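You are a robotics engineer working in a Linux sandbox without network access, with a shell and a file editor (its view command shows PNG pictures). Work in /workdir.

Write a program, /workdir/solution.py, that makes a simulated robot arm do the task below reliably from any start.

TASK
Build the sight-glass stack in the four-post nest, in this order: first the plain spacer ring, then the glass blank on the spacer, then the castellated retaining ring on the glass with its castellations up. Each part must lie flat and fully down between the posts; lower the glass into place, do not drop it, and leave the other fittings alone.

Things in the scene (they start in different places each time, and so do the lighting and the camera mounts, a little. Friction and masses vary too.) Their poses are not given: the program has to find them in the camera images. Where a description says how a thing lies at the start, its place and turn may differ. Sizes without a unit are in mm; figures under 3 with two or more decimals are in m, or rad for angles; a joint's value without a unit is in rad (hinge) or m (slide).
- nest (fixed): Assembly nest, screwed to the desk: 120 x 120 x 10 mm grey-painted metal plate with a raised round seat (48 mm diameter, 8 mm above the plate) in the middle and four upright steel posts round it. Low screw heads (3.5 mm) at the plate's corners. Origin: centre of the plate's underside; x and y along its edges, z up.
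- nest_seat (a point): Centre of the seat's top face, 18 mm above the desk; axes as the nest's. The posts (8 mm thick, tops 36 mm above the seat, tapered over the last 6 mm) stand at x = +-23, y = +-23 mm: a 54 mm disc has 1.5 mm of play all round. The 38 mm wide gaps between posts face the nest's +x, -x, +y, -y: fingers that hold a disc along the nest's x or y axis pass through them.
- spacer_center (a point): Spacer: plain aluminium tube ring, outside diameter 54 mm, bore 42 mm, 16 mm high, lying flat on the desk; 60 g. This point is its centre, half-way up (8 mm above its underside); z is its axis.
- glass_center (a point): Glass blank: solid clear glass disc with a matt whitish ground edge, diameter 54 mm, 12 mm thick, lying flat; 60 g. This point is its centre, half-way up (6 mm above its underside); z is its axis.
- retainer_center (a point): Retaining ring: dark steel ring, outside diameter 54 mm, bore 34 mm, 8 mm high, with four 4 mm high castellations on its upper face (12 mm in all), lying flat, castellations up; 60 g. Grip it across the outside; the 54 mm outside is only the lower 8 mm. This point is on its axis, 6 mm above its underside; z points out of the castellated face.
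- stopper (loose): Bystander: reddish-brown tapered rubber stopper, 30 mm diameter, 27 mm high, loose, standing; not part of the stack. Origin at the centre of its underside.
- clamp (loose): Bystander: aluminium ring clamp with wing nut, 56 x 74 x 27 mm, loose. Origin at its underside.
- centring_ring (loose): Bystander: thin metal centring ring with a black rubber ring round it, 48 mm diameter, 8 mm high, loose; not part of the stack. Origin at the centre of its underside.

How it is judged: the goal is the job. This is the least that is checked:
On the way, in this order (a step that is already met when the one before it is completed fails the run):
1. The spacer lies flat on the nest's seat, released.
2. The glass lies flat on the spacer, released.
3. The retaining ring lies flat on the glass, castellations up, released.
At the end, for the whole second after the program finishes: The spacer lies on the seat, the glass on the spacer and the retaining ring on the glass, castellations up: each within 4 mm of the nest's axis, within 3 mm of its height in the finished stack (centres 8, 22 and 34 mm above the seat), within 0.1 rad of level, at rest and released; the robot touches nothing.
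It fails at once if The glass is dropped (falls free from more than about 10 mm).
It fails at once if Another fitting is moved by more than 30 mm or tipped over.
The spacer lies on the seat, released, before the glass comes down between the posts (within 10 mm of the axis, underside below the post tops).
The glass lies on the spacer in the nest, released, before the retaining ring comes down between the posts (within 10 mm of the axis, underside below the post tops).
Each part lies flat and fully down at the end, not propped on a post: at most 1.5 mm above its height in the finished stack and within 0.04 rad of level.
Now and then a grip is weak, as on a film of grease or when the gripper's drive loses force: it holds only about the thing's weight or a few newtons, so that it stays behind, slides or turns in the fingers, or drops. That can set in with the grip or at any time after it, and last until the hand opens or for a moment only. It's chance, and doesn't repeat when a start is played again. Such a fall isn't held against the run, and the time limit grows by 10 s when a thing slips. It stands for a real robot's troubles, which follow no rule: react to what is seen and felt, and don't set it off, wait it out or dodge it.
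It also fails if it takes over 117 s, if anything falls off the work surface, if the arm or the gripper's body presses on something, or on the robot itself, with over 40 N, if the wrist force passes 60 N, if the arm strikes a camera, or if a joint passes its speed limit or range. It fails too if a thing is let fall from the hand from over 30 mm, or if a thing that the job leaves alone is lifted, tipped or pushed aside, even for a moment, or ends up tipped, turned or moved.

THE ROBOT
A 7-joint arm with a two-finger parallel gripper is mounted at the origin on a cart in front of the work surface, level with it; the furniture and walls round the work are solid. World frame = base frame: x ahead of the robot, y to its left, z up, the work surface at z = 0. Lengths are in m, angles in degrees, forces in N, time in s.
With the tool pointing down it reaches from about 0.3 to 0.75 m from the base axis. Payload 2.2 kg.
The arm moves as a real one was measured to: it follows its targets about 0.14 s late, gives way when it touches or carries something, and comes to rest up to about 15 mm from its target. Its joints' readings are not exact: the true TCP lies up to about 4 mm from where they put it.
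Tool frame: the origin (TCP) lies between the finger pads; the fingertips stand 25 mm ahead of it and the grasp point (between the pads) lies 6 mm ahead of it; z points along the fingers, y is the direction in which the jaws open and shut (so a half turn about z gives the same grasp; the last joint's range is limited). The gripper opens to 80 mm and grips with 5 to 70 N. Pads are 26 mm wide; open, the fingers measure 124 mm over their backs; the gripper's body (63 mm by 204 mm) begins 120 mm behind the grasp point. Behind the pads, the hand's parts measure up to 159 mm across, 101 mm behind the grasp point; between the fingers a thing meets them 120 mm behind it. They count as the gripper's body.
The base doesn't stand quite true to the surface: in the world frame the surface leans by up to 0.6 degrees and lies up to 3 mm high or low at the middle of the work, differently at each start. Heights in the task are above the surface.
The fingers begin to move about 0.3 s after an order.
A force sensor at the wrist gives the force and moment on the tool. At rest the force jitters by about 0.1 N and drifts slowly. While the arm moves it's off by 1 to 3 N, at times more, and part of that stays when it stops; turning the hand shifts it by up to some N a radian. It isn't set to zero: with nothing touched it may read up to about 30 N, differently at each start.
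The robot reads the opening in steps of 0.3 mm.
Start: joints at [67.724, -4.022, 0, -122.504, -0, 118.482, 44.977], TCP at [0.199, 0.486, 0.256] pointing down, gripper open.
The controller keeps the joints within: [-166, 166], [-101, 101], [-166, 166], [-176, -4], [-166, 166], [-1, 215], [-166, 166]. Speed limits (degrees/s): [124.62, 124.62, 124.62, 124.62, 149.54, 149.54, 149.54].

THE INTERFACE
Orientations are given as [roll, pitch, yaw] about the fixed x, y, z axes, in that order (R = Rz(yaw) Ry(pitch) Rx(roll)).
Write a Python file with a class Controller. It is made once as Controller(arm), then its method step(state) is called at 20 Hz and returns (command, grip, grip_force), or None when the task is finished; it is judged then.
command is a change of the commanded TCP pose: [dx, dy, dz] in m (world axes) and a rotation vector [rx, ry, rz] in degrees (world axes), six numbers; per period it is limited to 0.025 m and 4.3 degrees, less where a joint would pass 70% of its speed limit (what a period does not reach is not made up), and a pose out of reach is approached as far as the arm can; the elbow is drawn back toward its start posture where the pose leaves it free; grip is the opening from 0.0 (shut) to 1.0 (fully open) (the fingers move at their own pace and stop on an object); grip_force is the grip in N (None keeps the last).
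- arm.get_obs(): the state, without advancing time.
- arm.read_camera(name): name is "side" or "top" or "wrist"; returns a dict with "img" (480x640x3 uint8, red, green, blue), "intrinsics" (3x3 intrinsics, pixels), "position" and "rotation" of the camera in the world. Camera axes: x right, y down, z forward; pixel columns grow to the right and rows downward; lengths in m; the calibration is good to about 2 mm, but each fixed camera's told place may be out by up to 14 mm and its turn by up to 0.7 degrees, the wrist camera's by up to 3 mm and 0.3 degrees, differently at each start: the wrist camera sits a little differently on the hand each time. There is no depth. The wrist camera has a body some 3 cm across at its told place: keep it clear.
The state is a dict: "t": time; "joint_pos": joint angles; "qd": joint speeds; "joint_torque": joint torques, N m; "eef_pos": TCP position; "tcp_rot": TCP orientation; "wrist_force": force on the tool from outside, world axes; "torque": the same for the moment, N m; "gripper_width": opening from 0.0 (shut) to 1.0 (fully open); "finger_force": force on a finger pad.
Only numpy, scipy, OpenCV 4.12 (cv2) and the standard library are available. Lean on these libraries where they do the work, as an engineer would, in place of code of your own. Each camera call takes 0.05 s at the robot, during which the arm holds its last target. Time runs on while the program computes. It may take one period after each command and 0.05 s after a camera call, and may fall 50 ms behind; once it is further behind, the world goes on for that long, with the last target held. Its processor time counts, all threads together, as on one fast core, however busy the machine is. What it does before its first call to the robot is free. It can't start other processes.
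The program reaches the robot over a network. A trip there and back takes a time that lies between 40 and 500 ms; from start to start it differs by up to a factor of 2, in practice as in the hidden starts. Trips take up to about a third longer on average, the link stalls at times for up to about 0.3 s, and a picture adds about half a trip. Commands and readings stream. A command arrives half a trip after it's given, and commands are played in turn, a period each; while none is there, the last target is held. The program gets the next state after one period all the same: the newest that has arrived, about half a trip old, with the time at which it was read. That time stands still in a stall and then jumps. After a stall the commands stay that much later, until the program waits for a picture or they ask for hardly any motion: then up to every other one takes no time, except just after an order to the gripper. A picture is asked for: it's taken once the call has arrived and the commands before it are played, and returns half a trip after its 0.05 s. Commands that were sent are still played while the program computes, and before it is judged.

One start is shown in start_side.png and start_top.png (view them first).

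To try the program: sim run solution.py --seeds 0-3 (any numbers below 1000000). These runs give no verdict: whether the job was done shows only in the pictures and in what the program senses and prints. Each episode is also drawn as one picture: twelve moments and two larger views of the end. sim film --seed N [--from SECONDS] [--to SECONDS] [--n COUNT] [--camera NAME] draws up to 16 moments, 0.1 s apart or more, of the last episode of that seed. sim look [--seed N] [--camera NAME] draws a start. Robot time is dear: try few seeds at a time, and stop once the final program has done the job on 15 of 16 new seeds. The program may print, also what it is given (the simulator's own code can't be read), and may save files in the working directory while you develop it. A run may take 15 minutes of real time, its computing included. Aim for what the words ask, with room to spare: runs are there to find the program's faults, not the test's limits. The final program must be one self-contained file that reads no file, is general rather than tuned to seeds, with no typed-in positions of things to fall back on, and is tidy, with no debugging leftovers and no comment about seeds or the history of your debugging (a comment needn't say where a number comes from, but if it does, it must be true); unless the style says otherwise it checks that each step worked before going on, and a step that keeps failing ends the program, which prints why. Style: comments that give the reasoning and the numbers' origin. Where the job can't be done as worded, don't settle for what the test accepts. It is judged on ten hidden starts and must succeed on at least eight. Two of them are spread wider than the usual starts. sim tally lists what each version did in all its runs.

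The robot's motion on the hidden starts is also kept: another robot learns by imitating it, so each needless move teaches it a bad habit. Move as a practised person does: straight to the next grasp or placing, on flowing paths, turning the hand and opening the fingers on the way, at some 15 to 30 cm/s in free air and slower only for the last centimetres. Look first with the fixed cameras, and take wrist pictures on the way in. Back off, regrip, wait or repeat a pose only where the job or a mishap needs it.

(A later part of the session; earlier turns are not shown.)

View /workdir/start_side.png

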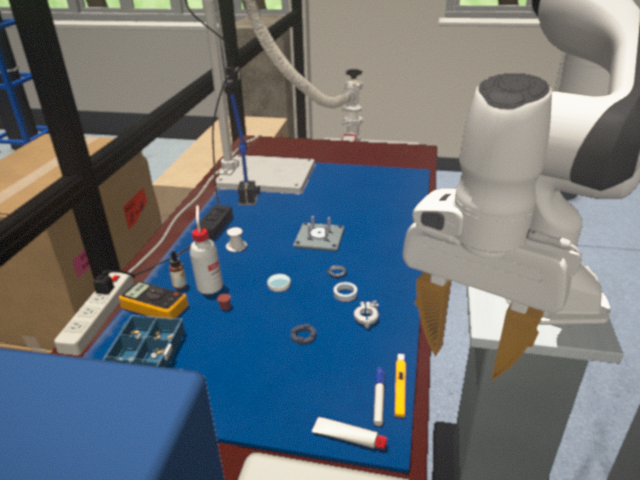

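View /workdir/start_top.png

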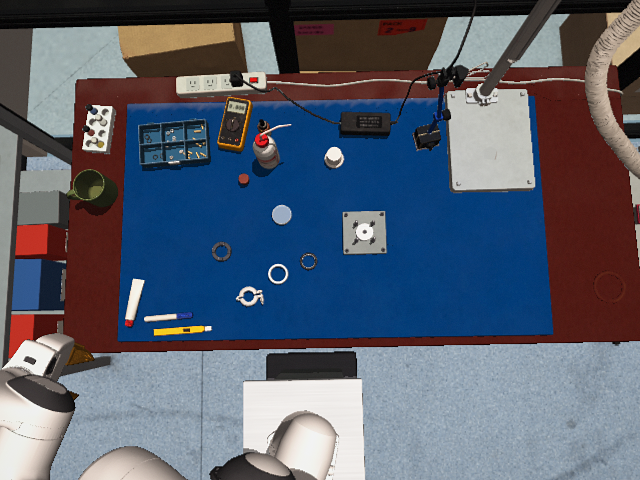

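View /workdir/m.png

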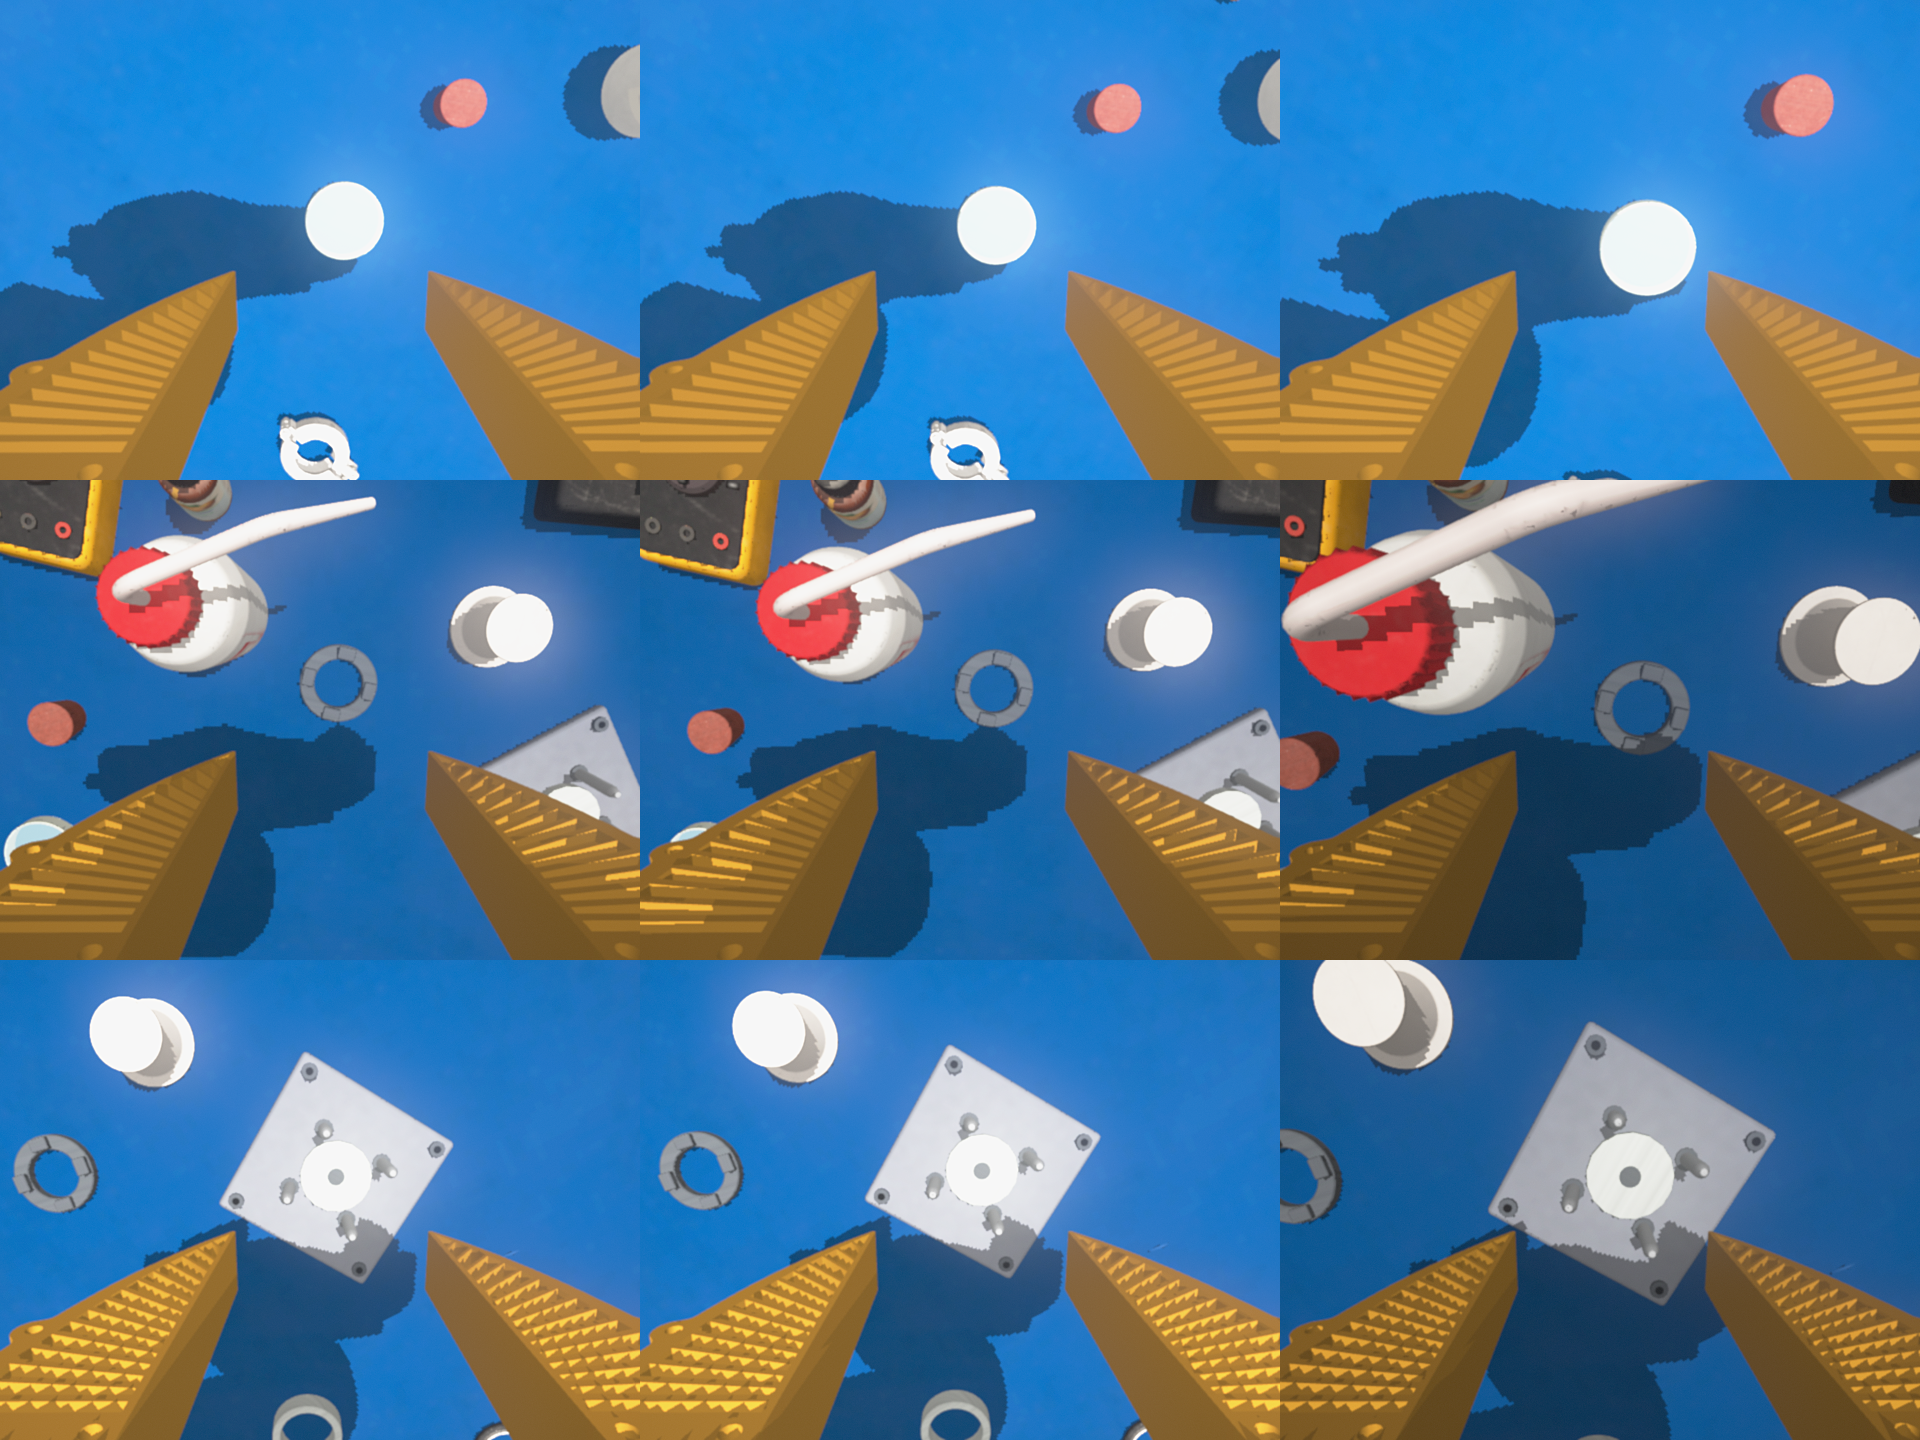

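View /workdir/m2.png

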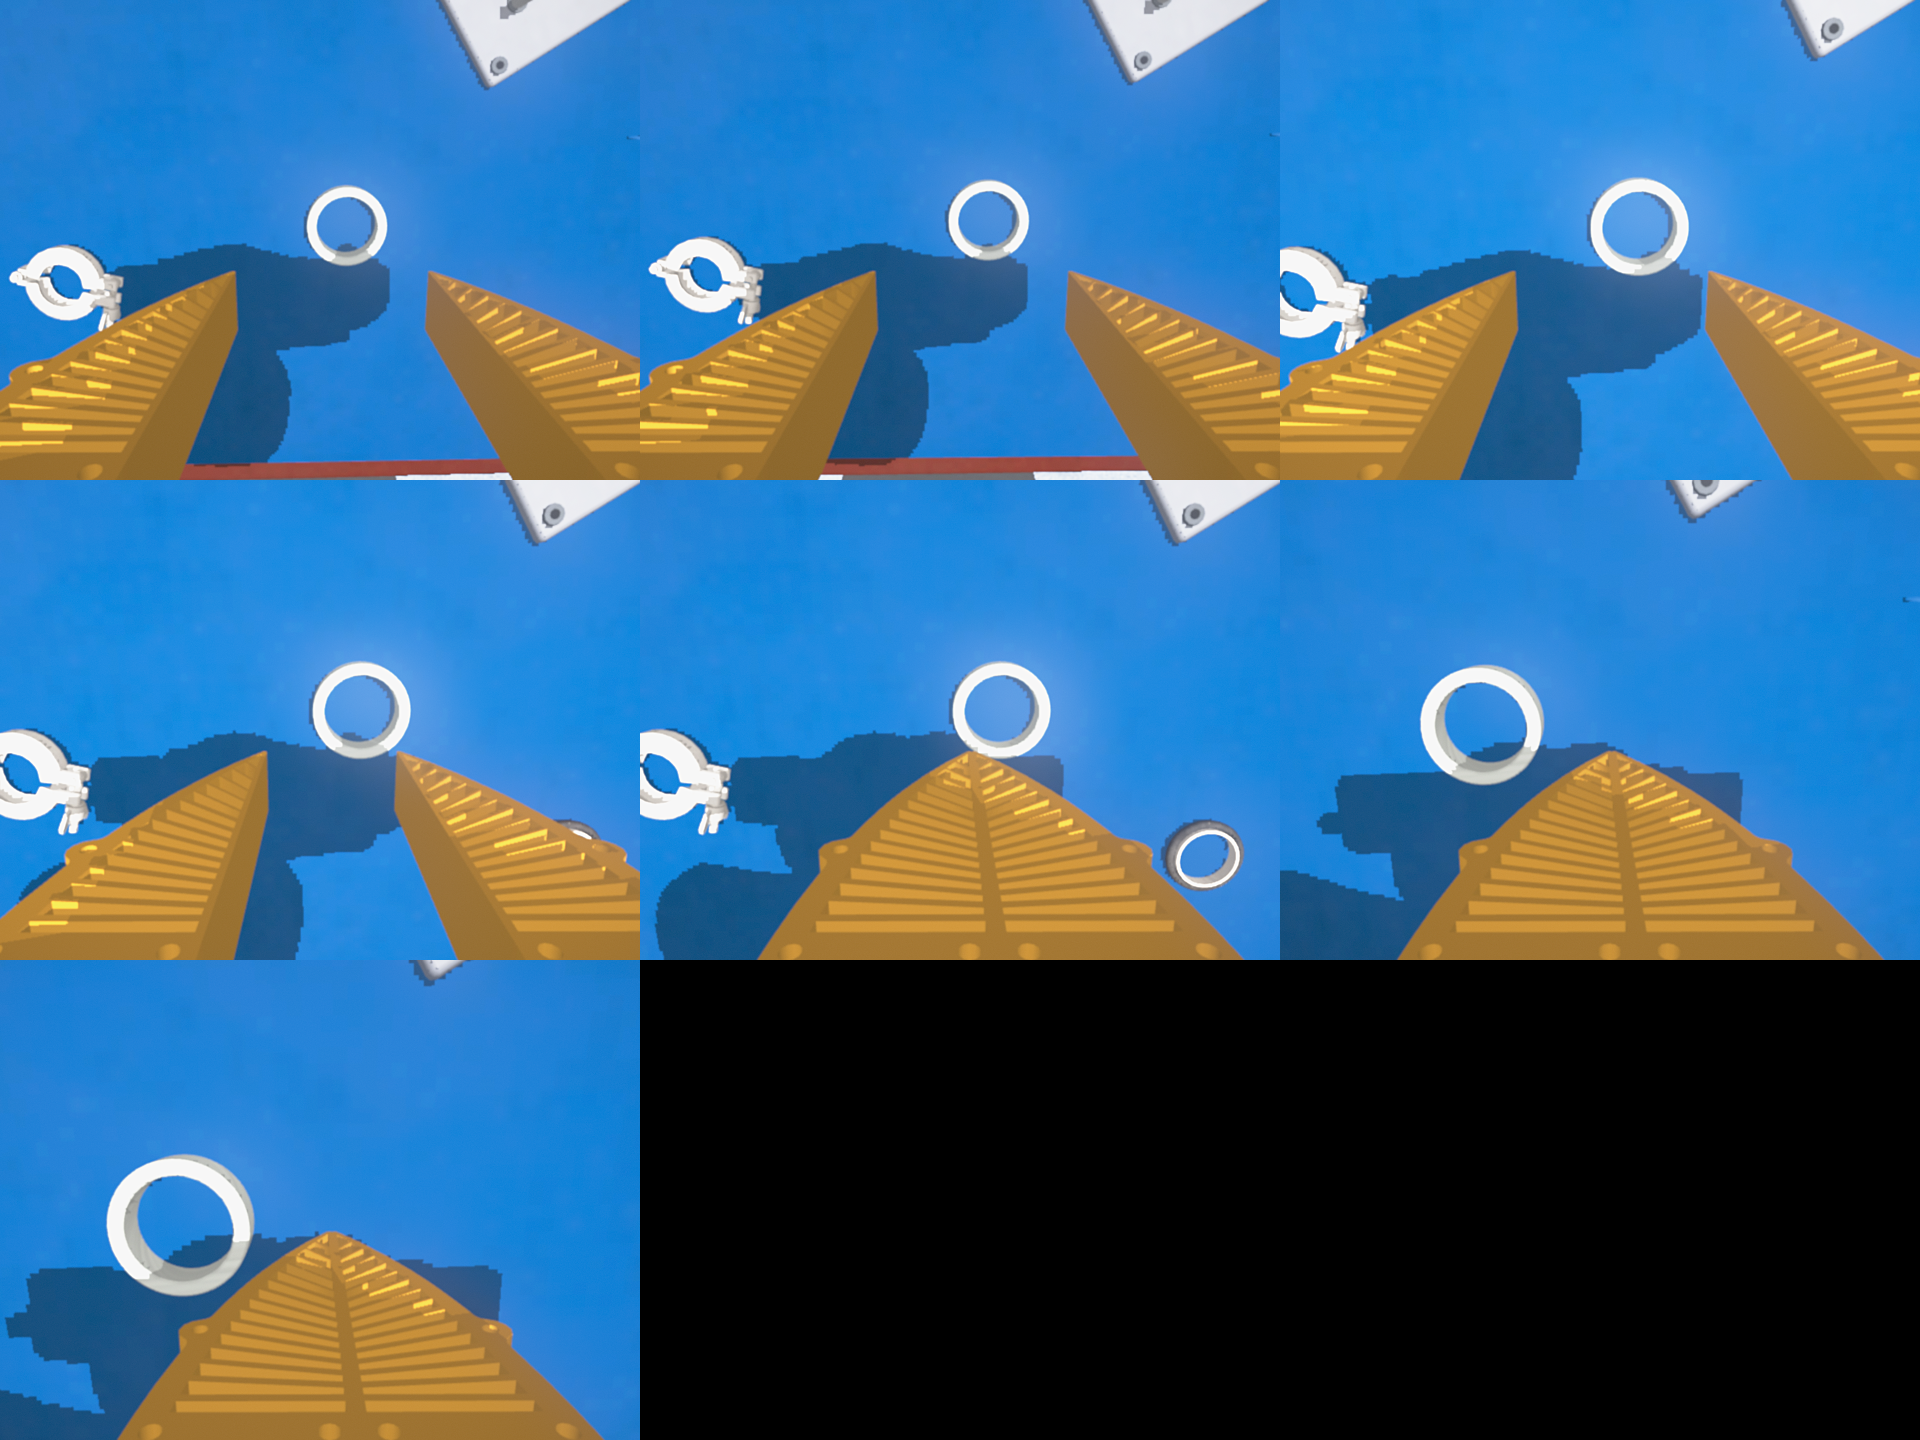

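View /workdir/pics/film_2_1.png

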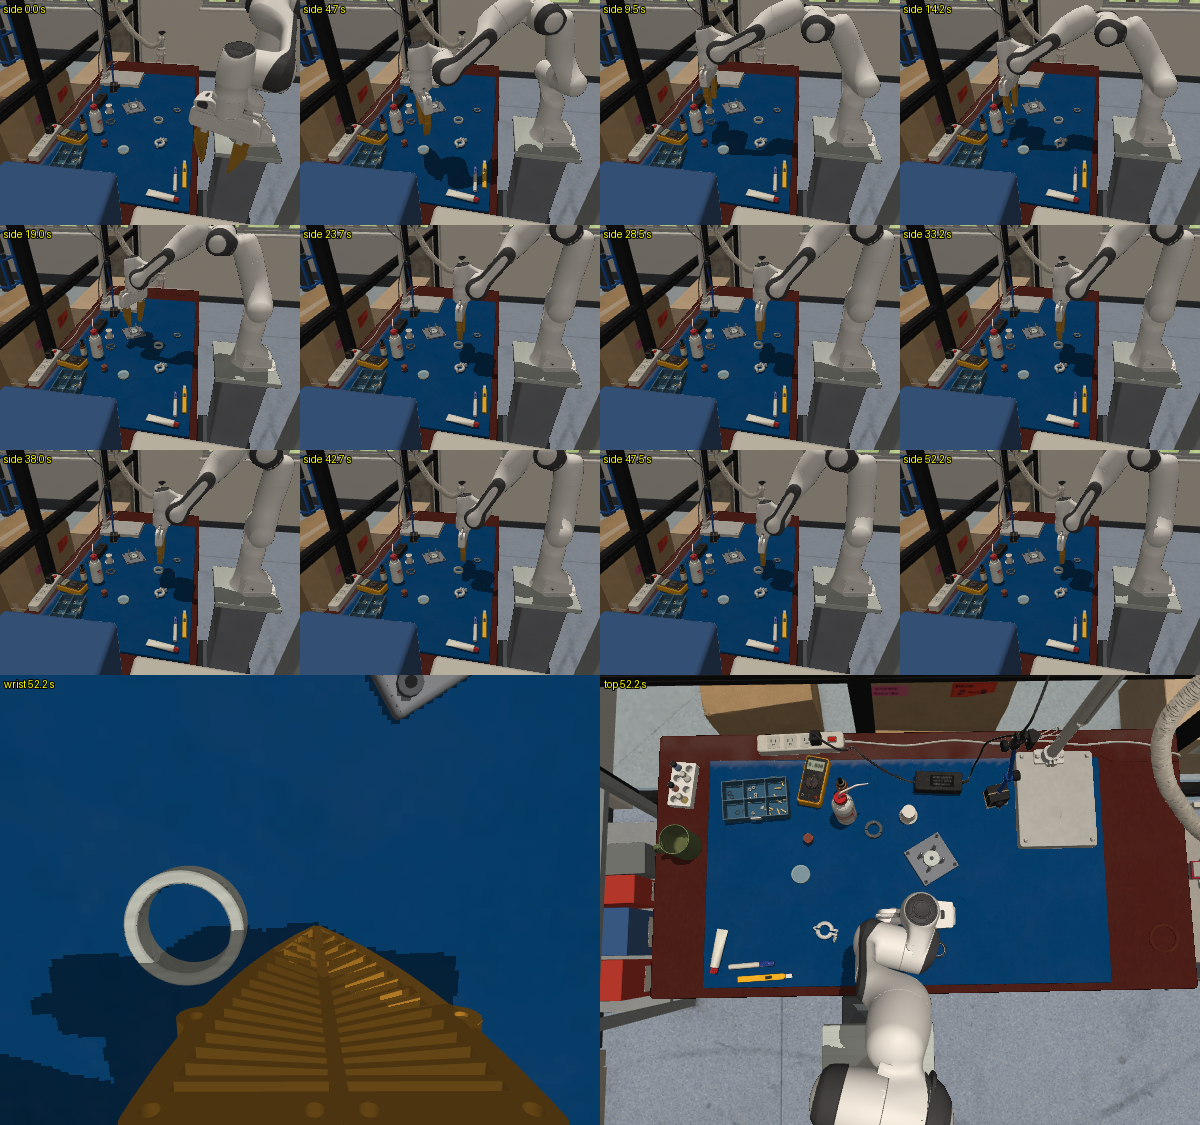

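```bash
cd /workdir; cat > kin.py <<'E'
import numpy as np
from scipy.spatial.transform import Rotation as Ro
DH=[(0,.333,0),(0,0,-90),(0,.316,90),(.0825,0,90),(-.0825,.384,-90),(0,0,90),(.088,0,90)]
def fk(q,L=0.107):
    T=np.eye(4);Z=[];P=[]
    for (a,d,al),t in zip(DH,q):
        ca,sa=np.cos(np.radians(al)),np.sin(np.radians(al));c,s=np.cos(t),np.sin(t)
        T=T@np.array([[c,-s,0,a],[s*ca,c*ca,-sa,-sa*d],[s*sa,c*sa,ca,ca*d],[0,0,0,1]])
        Z.append(T[:3,2]);P.append(T[:3,3])
    p=T[:3,3]+L*T[:3,2]
    Z=np.array(Z);P=np.array(P)
    return p,T[:3,:3]@Ro.from_euler('z',-45,degrees=True).as_matrix(),np.vstack([np.cross(Z,p-P).T,Z.T])
E
cat > an2.py <<'E'
import pickle,numpy as np
from kin import *
np.set_printoptions(precision=2,suppress=True,linewidth=220)
log,pics=pickle.load(open('d/p1.pkl','rb'))
for i in (0,100,300):
    st=log[i][0];p,R,J=fk(np.radians(st['joint_pos']),0)
    print(R.T@(st['eef_pos']-p)*1000,Ro.from_matrix(R).as_euler('xyz',degrees=True),st['tcp_rot'])
L=(R.T@(st['eef_pos']-p))[2]
for i in list(range(40,130,4))+list(range(300,620,10))+list(range(680,846,6)):
    st,p,y,g=log[i];q=np.radians(st['joint_pos']);pp,R,J=fk(q,L)
    e=np.r_[p-pp,(Ro.from_euler('xyz',[180,0,y],degrees=True)*Ro.from_matrix(R).inv()).as_rotvec()]
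    print(i,st['joint_pos'],'err',np.degrees(np.linalg.pinv(J)@e),st['joint_torque'])
for p in pics[2:6]:
    R=Ro.from_euler('xyz',p['st']['tcp_rot'],degrees=True)
    print(R.inv().apply(p['position']-p['st']['eef_pos'])*1000,(R.inv()*Ro.from_euler('xyz',p['rotation'],degrees=True)).as_euler('xyz',degrees=True),p['st']['t'],p.keys())
E
python3 an2.py
```

```bash
cd /workdir; mkdir -p looks; time for s in $(seq 10 45); do f=$(sim look --seed $s --camera top | awk '{print $2}'); mv $f looks/top_$s.png; done; python3 -c "
import cv2,numpy as np
ims=[cv2.imread(f'looks/top_{i}.png')[100:340,130:450] for i in range(10,46)]
cv2.imwrite('m.png',np.vstack([np.hstack(ims[i:i+6]) for i in range(0,36,6)]))"
```

View /workdir/m.png

```text
[  0.   -0.  287.3] [-180.      0.01   67.7 ] [-180.      0.01   67.67]
[  0.   -0.  287.3] [-179.61    0.45   30.08] [-179.61    0.45   30.05]
[ -0.   -0.  287.3] [-179.6     1.09  -19.78] [-179.61    1.09  -19.8 ]
40 [  47.94    4.1   -15.3  -122.32    0.65  126.25   37.04] err [-5.78 10.51 -4.78  9.66  4.53  0.46 -4.44] [ -0.58 -30.38  -0.16  23.44   1.41   2.78  -0.41]
44 [  44.78    7.71  -16.18 -119.      1.9   126.34   35.93] err [-4.66  9.21 -2.99  9.19  4.38 -0.42 -3.51] [ -0.43 -32.54  -0.6   23.21   1.38   2.7   -0.4 ]
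48 [  40.12   13.38  -16.46 -113.43    3.63  126.34   34.84] err [-2.13  4.44 -0.53  5.34  2.66 -1.28 -1.79] [ -0.14 -36.28  -0.76  23.21   1.38   2.3   -0.38]
52 [  36.23   17.02  -14.77 -109.35    4.13  126.12   34.7 ] err [-0.52  0.7   0.28  1.5   1.22 -1.2  -0.9 ] [ -1.29 -37.96  -1.44  23.31   1.19   2.09  -0.16]
56 [  36.22   17.02  -14.73 -109.33    4.13  126.11   34.69] err [-0.53  0.7   0.26  1.48  1.21 -1.19 -0.9 ] [ -1.35 -37.99  -1.43  23.35   1.21   2.1   -0.16]
60 [  35.9    17.02  -14.37 -109.31    4.13  126.11   34.69] err [-0.5   0.67  0.21  1.47  1.09 -1.18 -0.82] [ -1.48 -38.12  -1.37  23.36   0.93   2.12  -0.11]
64 [  35.11   17.02  -13.54 -109.28    4.13  126.11   34.7 ] err [-0.41  0.62  0.14  1.43  0.79 -1.17 -0.62] [ -1.33 -38.3   -1.22  23.38   0.67   2.14  -0.08]
68 [  34.25   17.02  -12.65 -109.23    4.13  126.11   34.7 ] err [-0.3   0.57  0.07  1.38  0.48 -1.15 -0.41] [ -1.29 -38.46  -1.05  23.38   0.43   2.15  -0.03]
72 [  32.1    17.02  -10.41 -109.12    4.13  126.11   34.7 ] err [-0.06  0.66 -0.1   1.1  -0.24 -0.75  0.07] [ -1.24 -38.8   -0.66  23.39  -0.08   2.16   0.03]
76 [  32.08   17.02  -10.38 -109.12    4.13  126.11   34.7 ] err [-0.15  2.11  0.03  0.01  0.14  1.76 -0.19] [ -1.33 -38.8   -0.68  23.39  -0.07   2.15   0.04]
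80 [  31.79   17.04  -10.05 -109.12    4.13  126.11   34.7 ] err [-0.26  3.96  0.16 -1.39  0.52  5.03 -0.46] [ -1.45 -37.35  -0.63  22.25  -0.21   2.38   0.06]
84 [  31.1    17.96   -9.32 -109.14    4.13  126.74   34.7 ] err [-0.21  3.91  0.15 -1.74  0.44  5.67 -0.41] [ -1.31 -36.46  -0.48  20.22  -0.13   2.74   0.04]
88 [  30.34   20.52   -8.49 -109.72    4.13  129.77   34.7 ] err [-0.12  1.6   0.04 -0.76  0.15  2.54 -0.19] [ -1.27 -40.58  -0.67  21.45  -0.02   2.78   0.04]
92 [  29.81   22.46   -7.87 -109.94    4.13  131.61   34.7 ] err [-0.03 -0.3  -0.09 -0.46 -0.08  0.68 -0.03] [ -1.37 -42.47  -0.71  21.68  -0.14   2.86   0.06]
96 [  29.36   22.71   -7.4  -109.94    4.13  131.88   34.7 ] err [ 0.05 -0.58 -0.17 -0.47 -0.28  0.42  0.1 ] [ -1.34 -41.66  -0.52  21.29  -0.33   2.79   0.07]
100 [  28.92   22.71   -6.96 -109.94    4.05  131.94   34.7 ] err [ 0.11 -0.6  -0.22 -0.47 -0.4   0.38  0.23] [ -1.34 -41.72  -0.39  21.3   -0.36   2.77   0.14]
104 [  28.49   22.71   -6.51 -109.94    3.86  131.96   34.69] err [ 0.15 -0.61 -0.25 -0.47 -0.43  0.37  0.37] [ -1.33 -41.79  -0.31  21.33  -0.36   2.78   0.18]
108 [  27.53   22.71   -5.51 -109.94    3.44  132.     34.7 ] err [ 0.12 -0.64 -0.39 -0.38 -0.44  0.25  0.72] [ -1.28 -41.92  -0.06  21.38  -0.36   2.77   0.29]
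112 [  27.52   22.71   -5.49 -109.94    3.44  132.     34.7 ] err [-0.91 -0.57 -1.24  0.49 -0.05 -0.59  1.04] [ -1.41 -41.93  -0.06  21.38  -0.37   2.78   0.28]
116 [  27.31   22.71   -5.41 -109.94    3.4   132.     34.7 ] err [-3.12 -0.39 -3.06  2.47  0.8  -2.49  1.79] [ -2.37 -42.34  -0.93  21.91  -0.33   2.75   0.41]
120 [  26.25   22.71   -5.41 -109.8     3.4   132.     35.12] err [-5.66  0.2  -5.09  5.56  1.76 -5.25  2.54] [ -3.45 -42.96  -2.9   22.96  -0.14   2.38   0.38]
124 [  23.42   22.71   -6.31 -108.25    3.4   130.97   36.02] err [-6.76  2.37 -5.66  9.59  2.65 -7.72  3.21] [ -2.28 -41.86  -2.21  23.11   0.48   2.1    0.39]
128 [  20.5    22.81   -7.59 -105.74    3.4   128.65   36.95] err [-6.82  5.24 -5.24 13.13  3.37 -8.59  3.73] [ -1.77 -40.4   -2.05  23.29   1.1    2.09   0.39]
300 [  -9.99   14.67   -0.63 -119.23    0.99  132.89   53.5 ] err [  1.24 -22.21   3.08 -25.75  -2.19   4.53 -11.56] [  0.1  -40.1    0.96  20.05  -0.39   2.71  -0.37]
310 [  -7.42   -9.62    3.03 -143.1     0.91  133.05   40.85] err [ 0.1  -1.58 -0.03 -1.14 -0.11 -0.01 -0.78] [  0.57 -24.22  -0.3   20.49   0.18   2.38  -0.38]
320 [  -7.42   -9.62    3.03 -143.12    0.91  133.05   40.77] err [ 0.09 -1.58 -0.02 -1.12 -0.11 -0.01 -0.7 ] [  0.78 -24.15  -0.54  20.37   0.11   2.35  -0.37]
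330 [  -7.12   -9.62    2.78 -143.12    0.91  133.05   40.77] err [ 0.05 -1.28 -0.02 -1.29 -0.19  0.46 -0.64] [  0.86 -24.17  -0.86  20.35   0.02   2.36  -0.35]
340 [  -7.03   -9.62    2.68 -143.37    0.91  133.2    40.77] err [ 0.01  4.3   0.09 -4.27 -0.42  9.12 -0.47] [  0.88 -22.    -0.84  19.46  -0.03   2.78  -0.33]
350 [  -6.73   -4.73    2.43 -147.      0.91  141.89   40.77] err [-0.02  0.57  0.03 -0.11 -0.6   1.07 -0.32] [  0.88 -24.78  -0.63  19.55  -0.29   2.82  -0.32]
360 [  -6.47   -4.05    2.16 -147.      0.91  142.46   40.77] err [-0.02 -0.11  0.03 -0.11 -0.65  0.5  -0.29] [  0.84 -24.22  -0.63  19.23  -0.32   2.78  -0.3 ]
370 [  -6.19   -4.05    1.89 -147.      0.91  142.46   40.77] err [-0.02  0.2   0.04  0.26 -0.69  0.44 -0.24] [  0.84 -24.21  -0.61  19.25  -0.35   2.77  -0.31]
380 [  -6.06   -4.05    1.77 -147.      0.91  142.53   40.77] err [-0.03  0.2   0.03  0.26 -0.71  0.37 -0.22] [  0.84 -24.06  -0.61  19.63  -0.36   2.78  -0.29]
390 [  -5.9    -4.05    1.61 -147.01    0.91  142.53   40.77] err [-0.02  0.51  0.05  0.63 -0.74  0.31 -0.18] [  0.84 -24.06  -0.6   19.63  -0.37   2.77  -0.29]
400 [  -5.77   -4.05    1.5  -147.      0.91  142.6    40.77] err [-0.04  0.51  0.04  0.63 -0.75  0.24 -0.17] [  0.85 -23.92  -0.59  20.03  -0.38   2.78  -0.28]
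410 [  -5.67   -4.05    1.4  -147.      0.91  142.6    40.77] err [-0.03  0.81  0.05  1.   -0.78  0.18 -0.14] [  0.85 -23.91  -0.61  20.03  -0.39   2.79  -0.29]
420 [  -5.58   -4.05    1.32 -146.92    0.91  142.62   40.77] err [-0.04  0.81  0.04  0.91 -0.78  0.16 -0.13] [  0.84 -23.65  -0.59  20.23  -0.39   2.75  -0.26]
430 [  -5.49   -4.05    1.24 -146.92    0.91  142.62   40.77] err [-0.05  0.51  0.03  0.54 -0.78  0.22 -0.16] [  0.85 -23.66  -0.6   20.25  -0.4    2.76  -0.27]
440 [  -5.45   -4.05    1.17 -146.92    0.91  142.62   40.77] err [-0.04  0.51  0.04  0.54 -0.79  0.22 -0.15] [  0.85 -23.79  -0.59  19.8   -0.41   2.7   -0.27]
450 [  -5.39   -4.05    1.11 -146.92    0.91  142.62   40.77] err [-0.05  0.2   0.03  0.17 -0.78  0.28 -0.17] [  0.84 -23.79  -0.6   19.77  -0.41   2.71  -0.28]
460 [  -5.36   -4.04    1.06 -146.92    0.91  142.62   40.77] err [-0.04  0.2   0.04  0.17 -0.79  0.28 -0.17] [  0.85 -23.91  -0.58  19.34  -0.42   2.65  -0.28]
470 [  -5.33   -4.05    1.03 -146.92    0.91  142.62   40.77] err [-0.05 -0.11  0.03 -0.2  -0.78  0.34 -0.19] [  0.84 -23.91  -0.59  19.34  -0.42   2.64  -0.28]
480 [  -5.31   -4.05    0.99 -146.92    0.91  142.62   40.77] err [-0.04 -0.11  0.04 -0.2  -0.78  0.34 -0.19] [  0.84 -24.05  -0.58  18.89  -0.42   2.58  -0.28]
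490 [  -5.28   -4.05    0.97 -146.92    0.91  142.62   40.77] err [ 0.08 -0.13  0.18 -0.22 -0.77  0.35  0.05] [  0.85 -24.05  -0.58  18.89  -0.43   2.58  -0.3 ]
500 [  -5.07   -4.05    0.97 -146.92    0.91  142.62   40.77] err [-0.03 -0.13  0.07 -0.22 -0.78  0.35  0.06] [  0.8  -24.05  -0.5   18.86  -0.37   2.59  -0.19]
510 [  -5.07   -4.04    0.97 -146.92    0.91  142.62   40.77] err [ 0.09 -0.15  0.21 -0.25 -0.76  0.35  0.31] [  0.83 -24.05  -0.52  18.87  -0.38   2.58  -0.19]
520 [  -4.86   -4.05    0.97 -146.92    0.91  142.62   40.77] err [-0.01 -0.15  0.1  -0.25 -0.78  0.35  0.32] [  0.81 -24.06  -0.44  18.83  -0.33   2.57  -0.09]
530 [  -4.86   -4.05    0.97 -146.92    0.91  142.62   40.77] err [ 0.11 -0.17  0.24 -0.28 -0.76  0.36  0.56] [  0.85 -24.06  -0.47  18.82  -0.33   2.57  -0.09]
540 [  -4.64   -4.05    0.97 -146.92    0.91  142.62   40.77] err [-0.   -0.17  0.14 -0.27 -0.77  0.36  0.57] [  0.82 -24.07  -0.4   18.79  -0.27   2.58   0.  ]
550 [  -4.64   -4.04    0.97 -146.92    0.91  142.62   40.77] err [-0.12 -0.15 -0.   -0.25 -0.79  0.35  0.33] [  0.83 -24.07  -0.46  18.8   -0.28   2.57   0.01]
560 [  -4.64   -4.05    0.82 -146.92    0.91  142.62   40.77] err [-0.05 -0.15  0.07 -0.25 -0.8   0.35  0.33] [  0.66 -24.07  -0.55  18.82  -0.33   2.58  -0.08]
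570 [  -4.64   -4.04    0.82 -146.92    0.91  142.62   40.77] err [-0.17 -0.13 -0.06 -0.22 -0.82  0.35  0.09] [  0.67 -24.07  -0.57  18.83  -0.34   2.58  -0.07]
580 [  -4.64   -4.05    0.62 -146.92    0.91  142.62   40.77] err [-0.07 -0.13  0.04 -0.22 -0.83  0.35  0.1 ] [  0.57 -24.07  -0.54  18.86  -0.39   2.57  -0.16]
590 [  -4.64   -4.04    0.62 -146.92    0.91  142.62   40.77] err [-0.19 -0.11 -0.1  -0.2  -0.85  0.34 -0.15] [  0.54 -24.05  -0.55  18.86  -0.39   2.59  -0.17]
600 [  -4.64   -4.04    0.44 -146.92    0.91  142.62   40.77] err [-0.1  -0.11 -0.01 -0.2  -0.86  0.34 -0.14] [  0.4  -24.06  -0.51  18.89  -0.42   2.59  -0.27]
610 [  -4.64   -4.04    0.44 -146.92    0.91  142.62   40.77] err [-0.1  -0.11 -0.01 -0.2  -0.86  0.34 -0.14] [  0.37 -24.05  -0.5   18.89  -0.43   2.59  -0.25]
680 [  -7.84    1.92   -4.28 -147.07    0.85  148.91   32.84] err [-1.15  2.88 -1.03  1.28 -0.06  1.65 -2.83] [ -0.41 -26.39   0.45  19.09   0.02   2.81  -0.36]
686 [  -9.22    4.07   -4.72 -146.73    0.85  150.4    31.02] err [-0.21  0.77 -0.11  1.04 -0.04  0.11 -0.97] [ -0.72 -27.23   0.34  18.59   0.07   2.82  -0.37]
692 [  -9.23    4.19   -4.71 -146.5     0.85  150.41   31.  ] err [-0.21  0.65 -0.11  0.8  -0.04  0.1  -0.95] [ -1.23 -26.7    0.58  18.28   0.02   2.71  -0.37]
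698 [  -9.3     4.19   -4.56 -146.49    0.85  150.41   31.  ] err [-0.25  0.76 -0.15  0.8  -0.04  0.22 -0.95] [ -1.54 -26.72   0.49  18.3    0.01   2.72  -0.33]
704 [  -9.85    4.19   -4.02 -146.49    0.85  150.41   31.  ] err [-0.24  1.44 -0.14  0.76 -0.02  0.93 -0.97] [ -1.48 -26.7    0.55  18.29  -0.05   2.73  -0.34]
710 [ -10.02    4.28   -3.84 -146.49    0.85  150.53   31.  ] err [-0.25  2.03 -0.13  0.73  0.06  1.53 -1.02] [ -1.48 -26.03   0.56  17.82  -0.04   2.79  -0.35]
716 [ -10.33    5.01   -3.53 -146.49    0.85  151.25   31.  ] err [-0.26  2.   -0.11  0.73  0.1   1.51 -1.05] [ -1.47 -26.56   0.56  17.73  -0.02   2.8   -0.35]
722 [ -10.6     5.76   -3.26 -146.5     0.85  151.98   31.  ] err [-0.28  1.95 -0.09  0.73  0.13  1.47 -1.07] [ -1.47 -26.78   0.56  17.52  -0.02   2.8   -0.34]
728 [ -10.82    6.42   -3.03 -146.5     0.85  152.64   31.  ] err [-0.3   1.99 -0.07  0.75  0.16  1.5  -1.1 ] [ -1.48 -26.94   0.56  17.34  -0.02   2.79  -0.35]
734 [ -11.04    7.14   -2.81 -146.5     0.85  153.36   31.  ] err [-0.32  1.99 -0.05  0.77  0.19  1.48 -1.12] [ -1.48 -27.16   0.57  17.17  -0.03   2.79  -0.34]
740 [ -11.2     7.76   -2.64 -146.5     0.85  153.98   31.  ] err [-0.34  2.09 -0.02  0.81  0.22  1.54 -1.14] [ -1.48 -27.32   0.58  17.02  -0.04   2.8   -0.34]
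746 [ -11.38    8.49   -2.46 -146.49    0.85  154.71   31.  ] err [-0.36  2.09  0.    0.85  0.24  1.5  -1.15] [ -1.48 -27.53   0.59  16.87  -0.05   2.79  -0.34]
752 [ -11.5     9.1    -2.33 -146.5     0.85  155.31   31.  ] err [-0.38  2.21  0.03  0.91  0.27  1.57 -1.18] [ -1.48 -27.7    0.6   16.75  -0.06   2.79  -0.33]
758 [ -11.64    9.45   -2.19 -146.49    0.85  155.69   31.  ] err [-0.4   2.6   0.05  0.95  0.29  1.88 -1.19] [ -1.48 -26.69   0.63  16.2   -0.09   2.87  -0.34]
764 [ -11.77    9.47   -2.08 -146.49    0.85  155.71   31.  ] err [-0.4   3.31  0.07  1.    0.31  2.54 -1.21] [ -1.46 -25.53   0.65  15.68  -0.09   3.01  -0.34]
770 [ -11.88    9.5    -1.98 -146.49    0.85  155.76   31.  ] err [-0.39  3.52  0.07  1.01  0.29  2.72 -1.19] [ -1.45 -24.44   0.67  15.21  -0.12   3.13  -0.35]
776 [ -11.99    9.52   -1.88 -146.49    0.85  155.79   31.  ] err [-0.37  3.5   0.05  1.02  0.24  2.69 -1.16] [ -1.45 -23.7    0.69  14.89  -0.14   3.22  -0.34]
782 [ -12.07    9.52   -1.8  -146.49    0.85  155.79   31.  ] err [-0.36  3.5   0.04  1.02  0.2   2.69 -1.13] [ -1.43 -23.7    0.71  14.89  -0.17   3.22  -0.34]
788 [ -12.21    9.52   -1.67 -146.49    0.85  155.79   31.  ] err [-0.34  3.49  0.02  1.02  0.14  2.68 -1.08] [ -1.42 -23.7    0.73  14.89  -0.21   3.22  -0.33]
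794 [ -12.22    9.52   -1.67 -146.49    0.85  155.8    31.  ] err [-0.33  3.12  0.01  0.99  0.11  2.33 -1.06] [ -1.43 -23.7    0.74  14.89  -0.22   3.22  -0.34]
800 [ -12.26    9.52   -1.63 -146.49    0.85  155.8    31.  ] err [-0.3   1.96 -0.04  0.92 -0.01  1.25 -0.97] [ -1.42 -24.28   0.75  15.14  -0.24   3.14  -0.33]
806 [ -12.3     9.52   -1.59 -146.49    0.85  155.79   31.  ] err [-0.27  0.23 -0.1   0.82 -0.17 -0.38 -0.86] [ -1.4  -25.84   0.75  15.79  -0.27   2.96  -0.33]
812 [ -12.33    9.5    -1.57 -146.48    0.85  155.77   31.  ] err [-0.23 -1.47 -0.16  0.7  -0.32 -1.97 -0.74] [ -1.4  -27.84   0.77  16.7   -0.29   2.72  -0.32]
818 [ -12.36    9.47   -1.53 -146.26    0.85  155.53   31.  ] err [-0.21 -2.59 -0.21  0.43 -0.43 -2.81 -0.67] [ -1.45 -30.34   0.68  17.15  -0.31   2.21  -0.31]
824 [ -12.37    9.23   -1.48 -145.64    0.85  154.85   31.  ] err [-0.22 -2.65 -0.23 -0.17 -0.44 -2.47 -0.65] [ -1.5  -31.14   0.65  17.1   -0.32   2.09  -0.3 ]
830 [ -12.42    8.2    -1.45 -145.58    0.85  153.81   31.  ] err [-0.22 -1.6  -0.22 -0.19 -0.45 -1.45 -0.65] [ -1.49 -30.32   0.65  17.17  -0.33   2.09  -0.29]
836 [ -12.46    8.     -1.41 -145.58    0.85  153.63   31.  ] err [-0.21 -1.4  -0.22 -0.18 -0.45 -1.27 -0.65] [ -1.49 -30.43   0.66  17.25  -0.33   2.09  -0.3 ]
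842 [ -12.49    8.     -1.38 -145.58    0.85  153.62   31.  ] err [-0.21 -1.4  -0.22 -0.18 -0.46 -1.27 -0.64] [ -1.48 -30.43   0.66  17.24  -0.34   2.1   -0.3 ]
[  66.05   -9.75 -160.47] [-13.04  -0.02  89.99] 1.0583 dict_keys(['img', 'intrinsics', 'position', 'rotation', 'cam', 'st', 'cmd'])
[  64.86   -9.59 -160.32] [-13.06   0.13  90.02] 4.05 dict_keys(['img', 'intrinsics', 'position', 'rotation', 'cam', 'st', 'cmd'])
[  65.96   -9.8  -160.53] [-13.05   0.1   89.98] 5.4833 dict_keys(['img', 'intrinsics', 'position', 'rotation', 'cam', 'st', 'cmd'])
[  66.06   -9.79 -160.54] [-13.04  -0.    90.03] 7.75 dict_keys(['img', 'intrinsics', 'position', 'rotation', 'cam', 'st', 'cmd'])
```

```text

real	4m38.552s
user	0m2.996s
sys	0m1.406s
```

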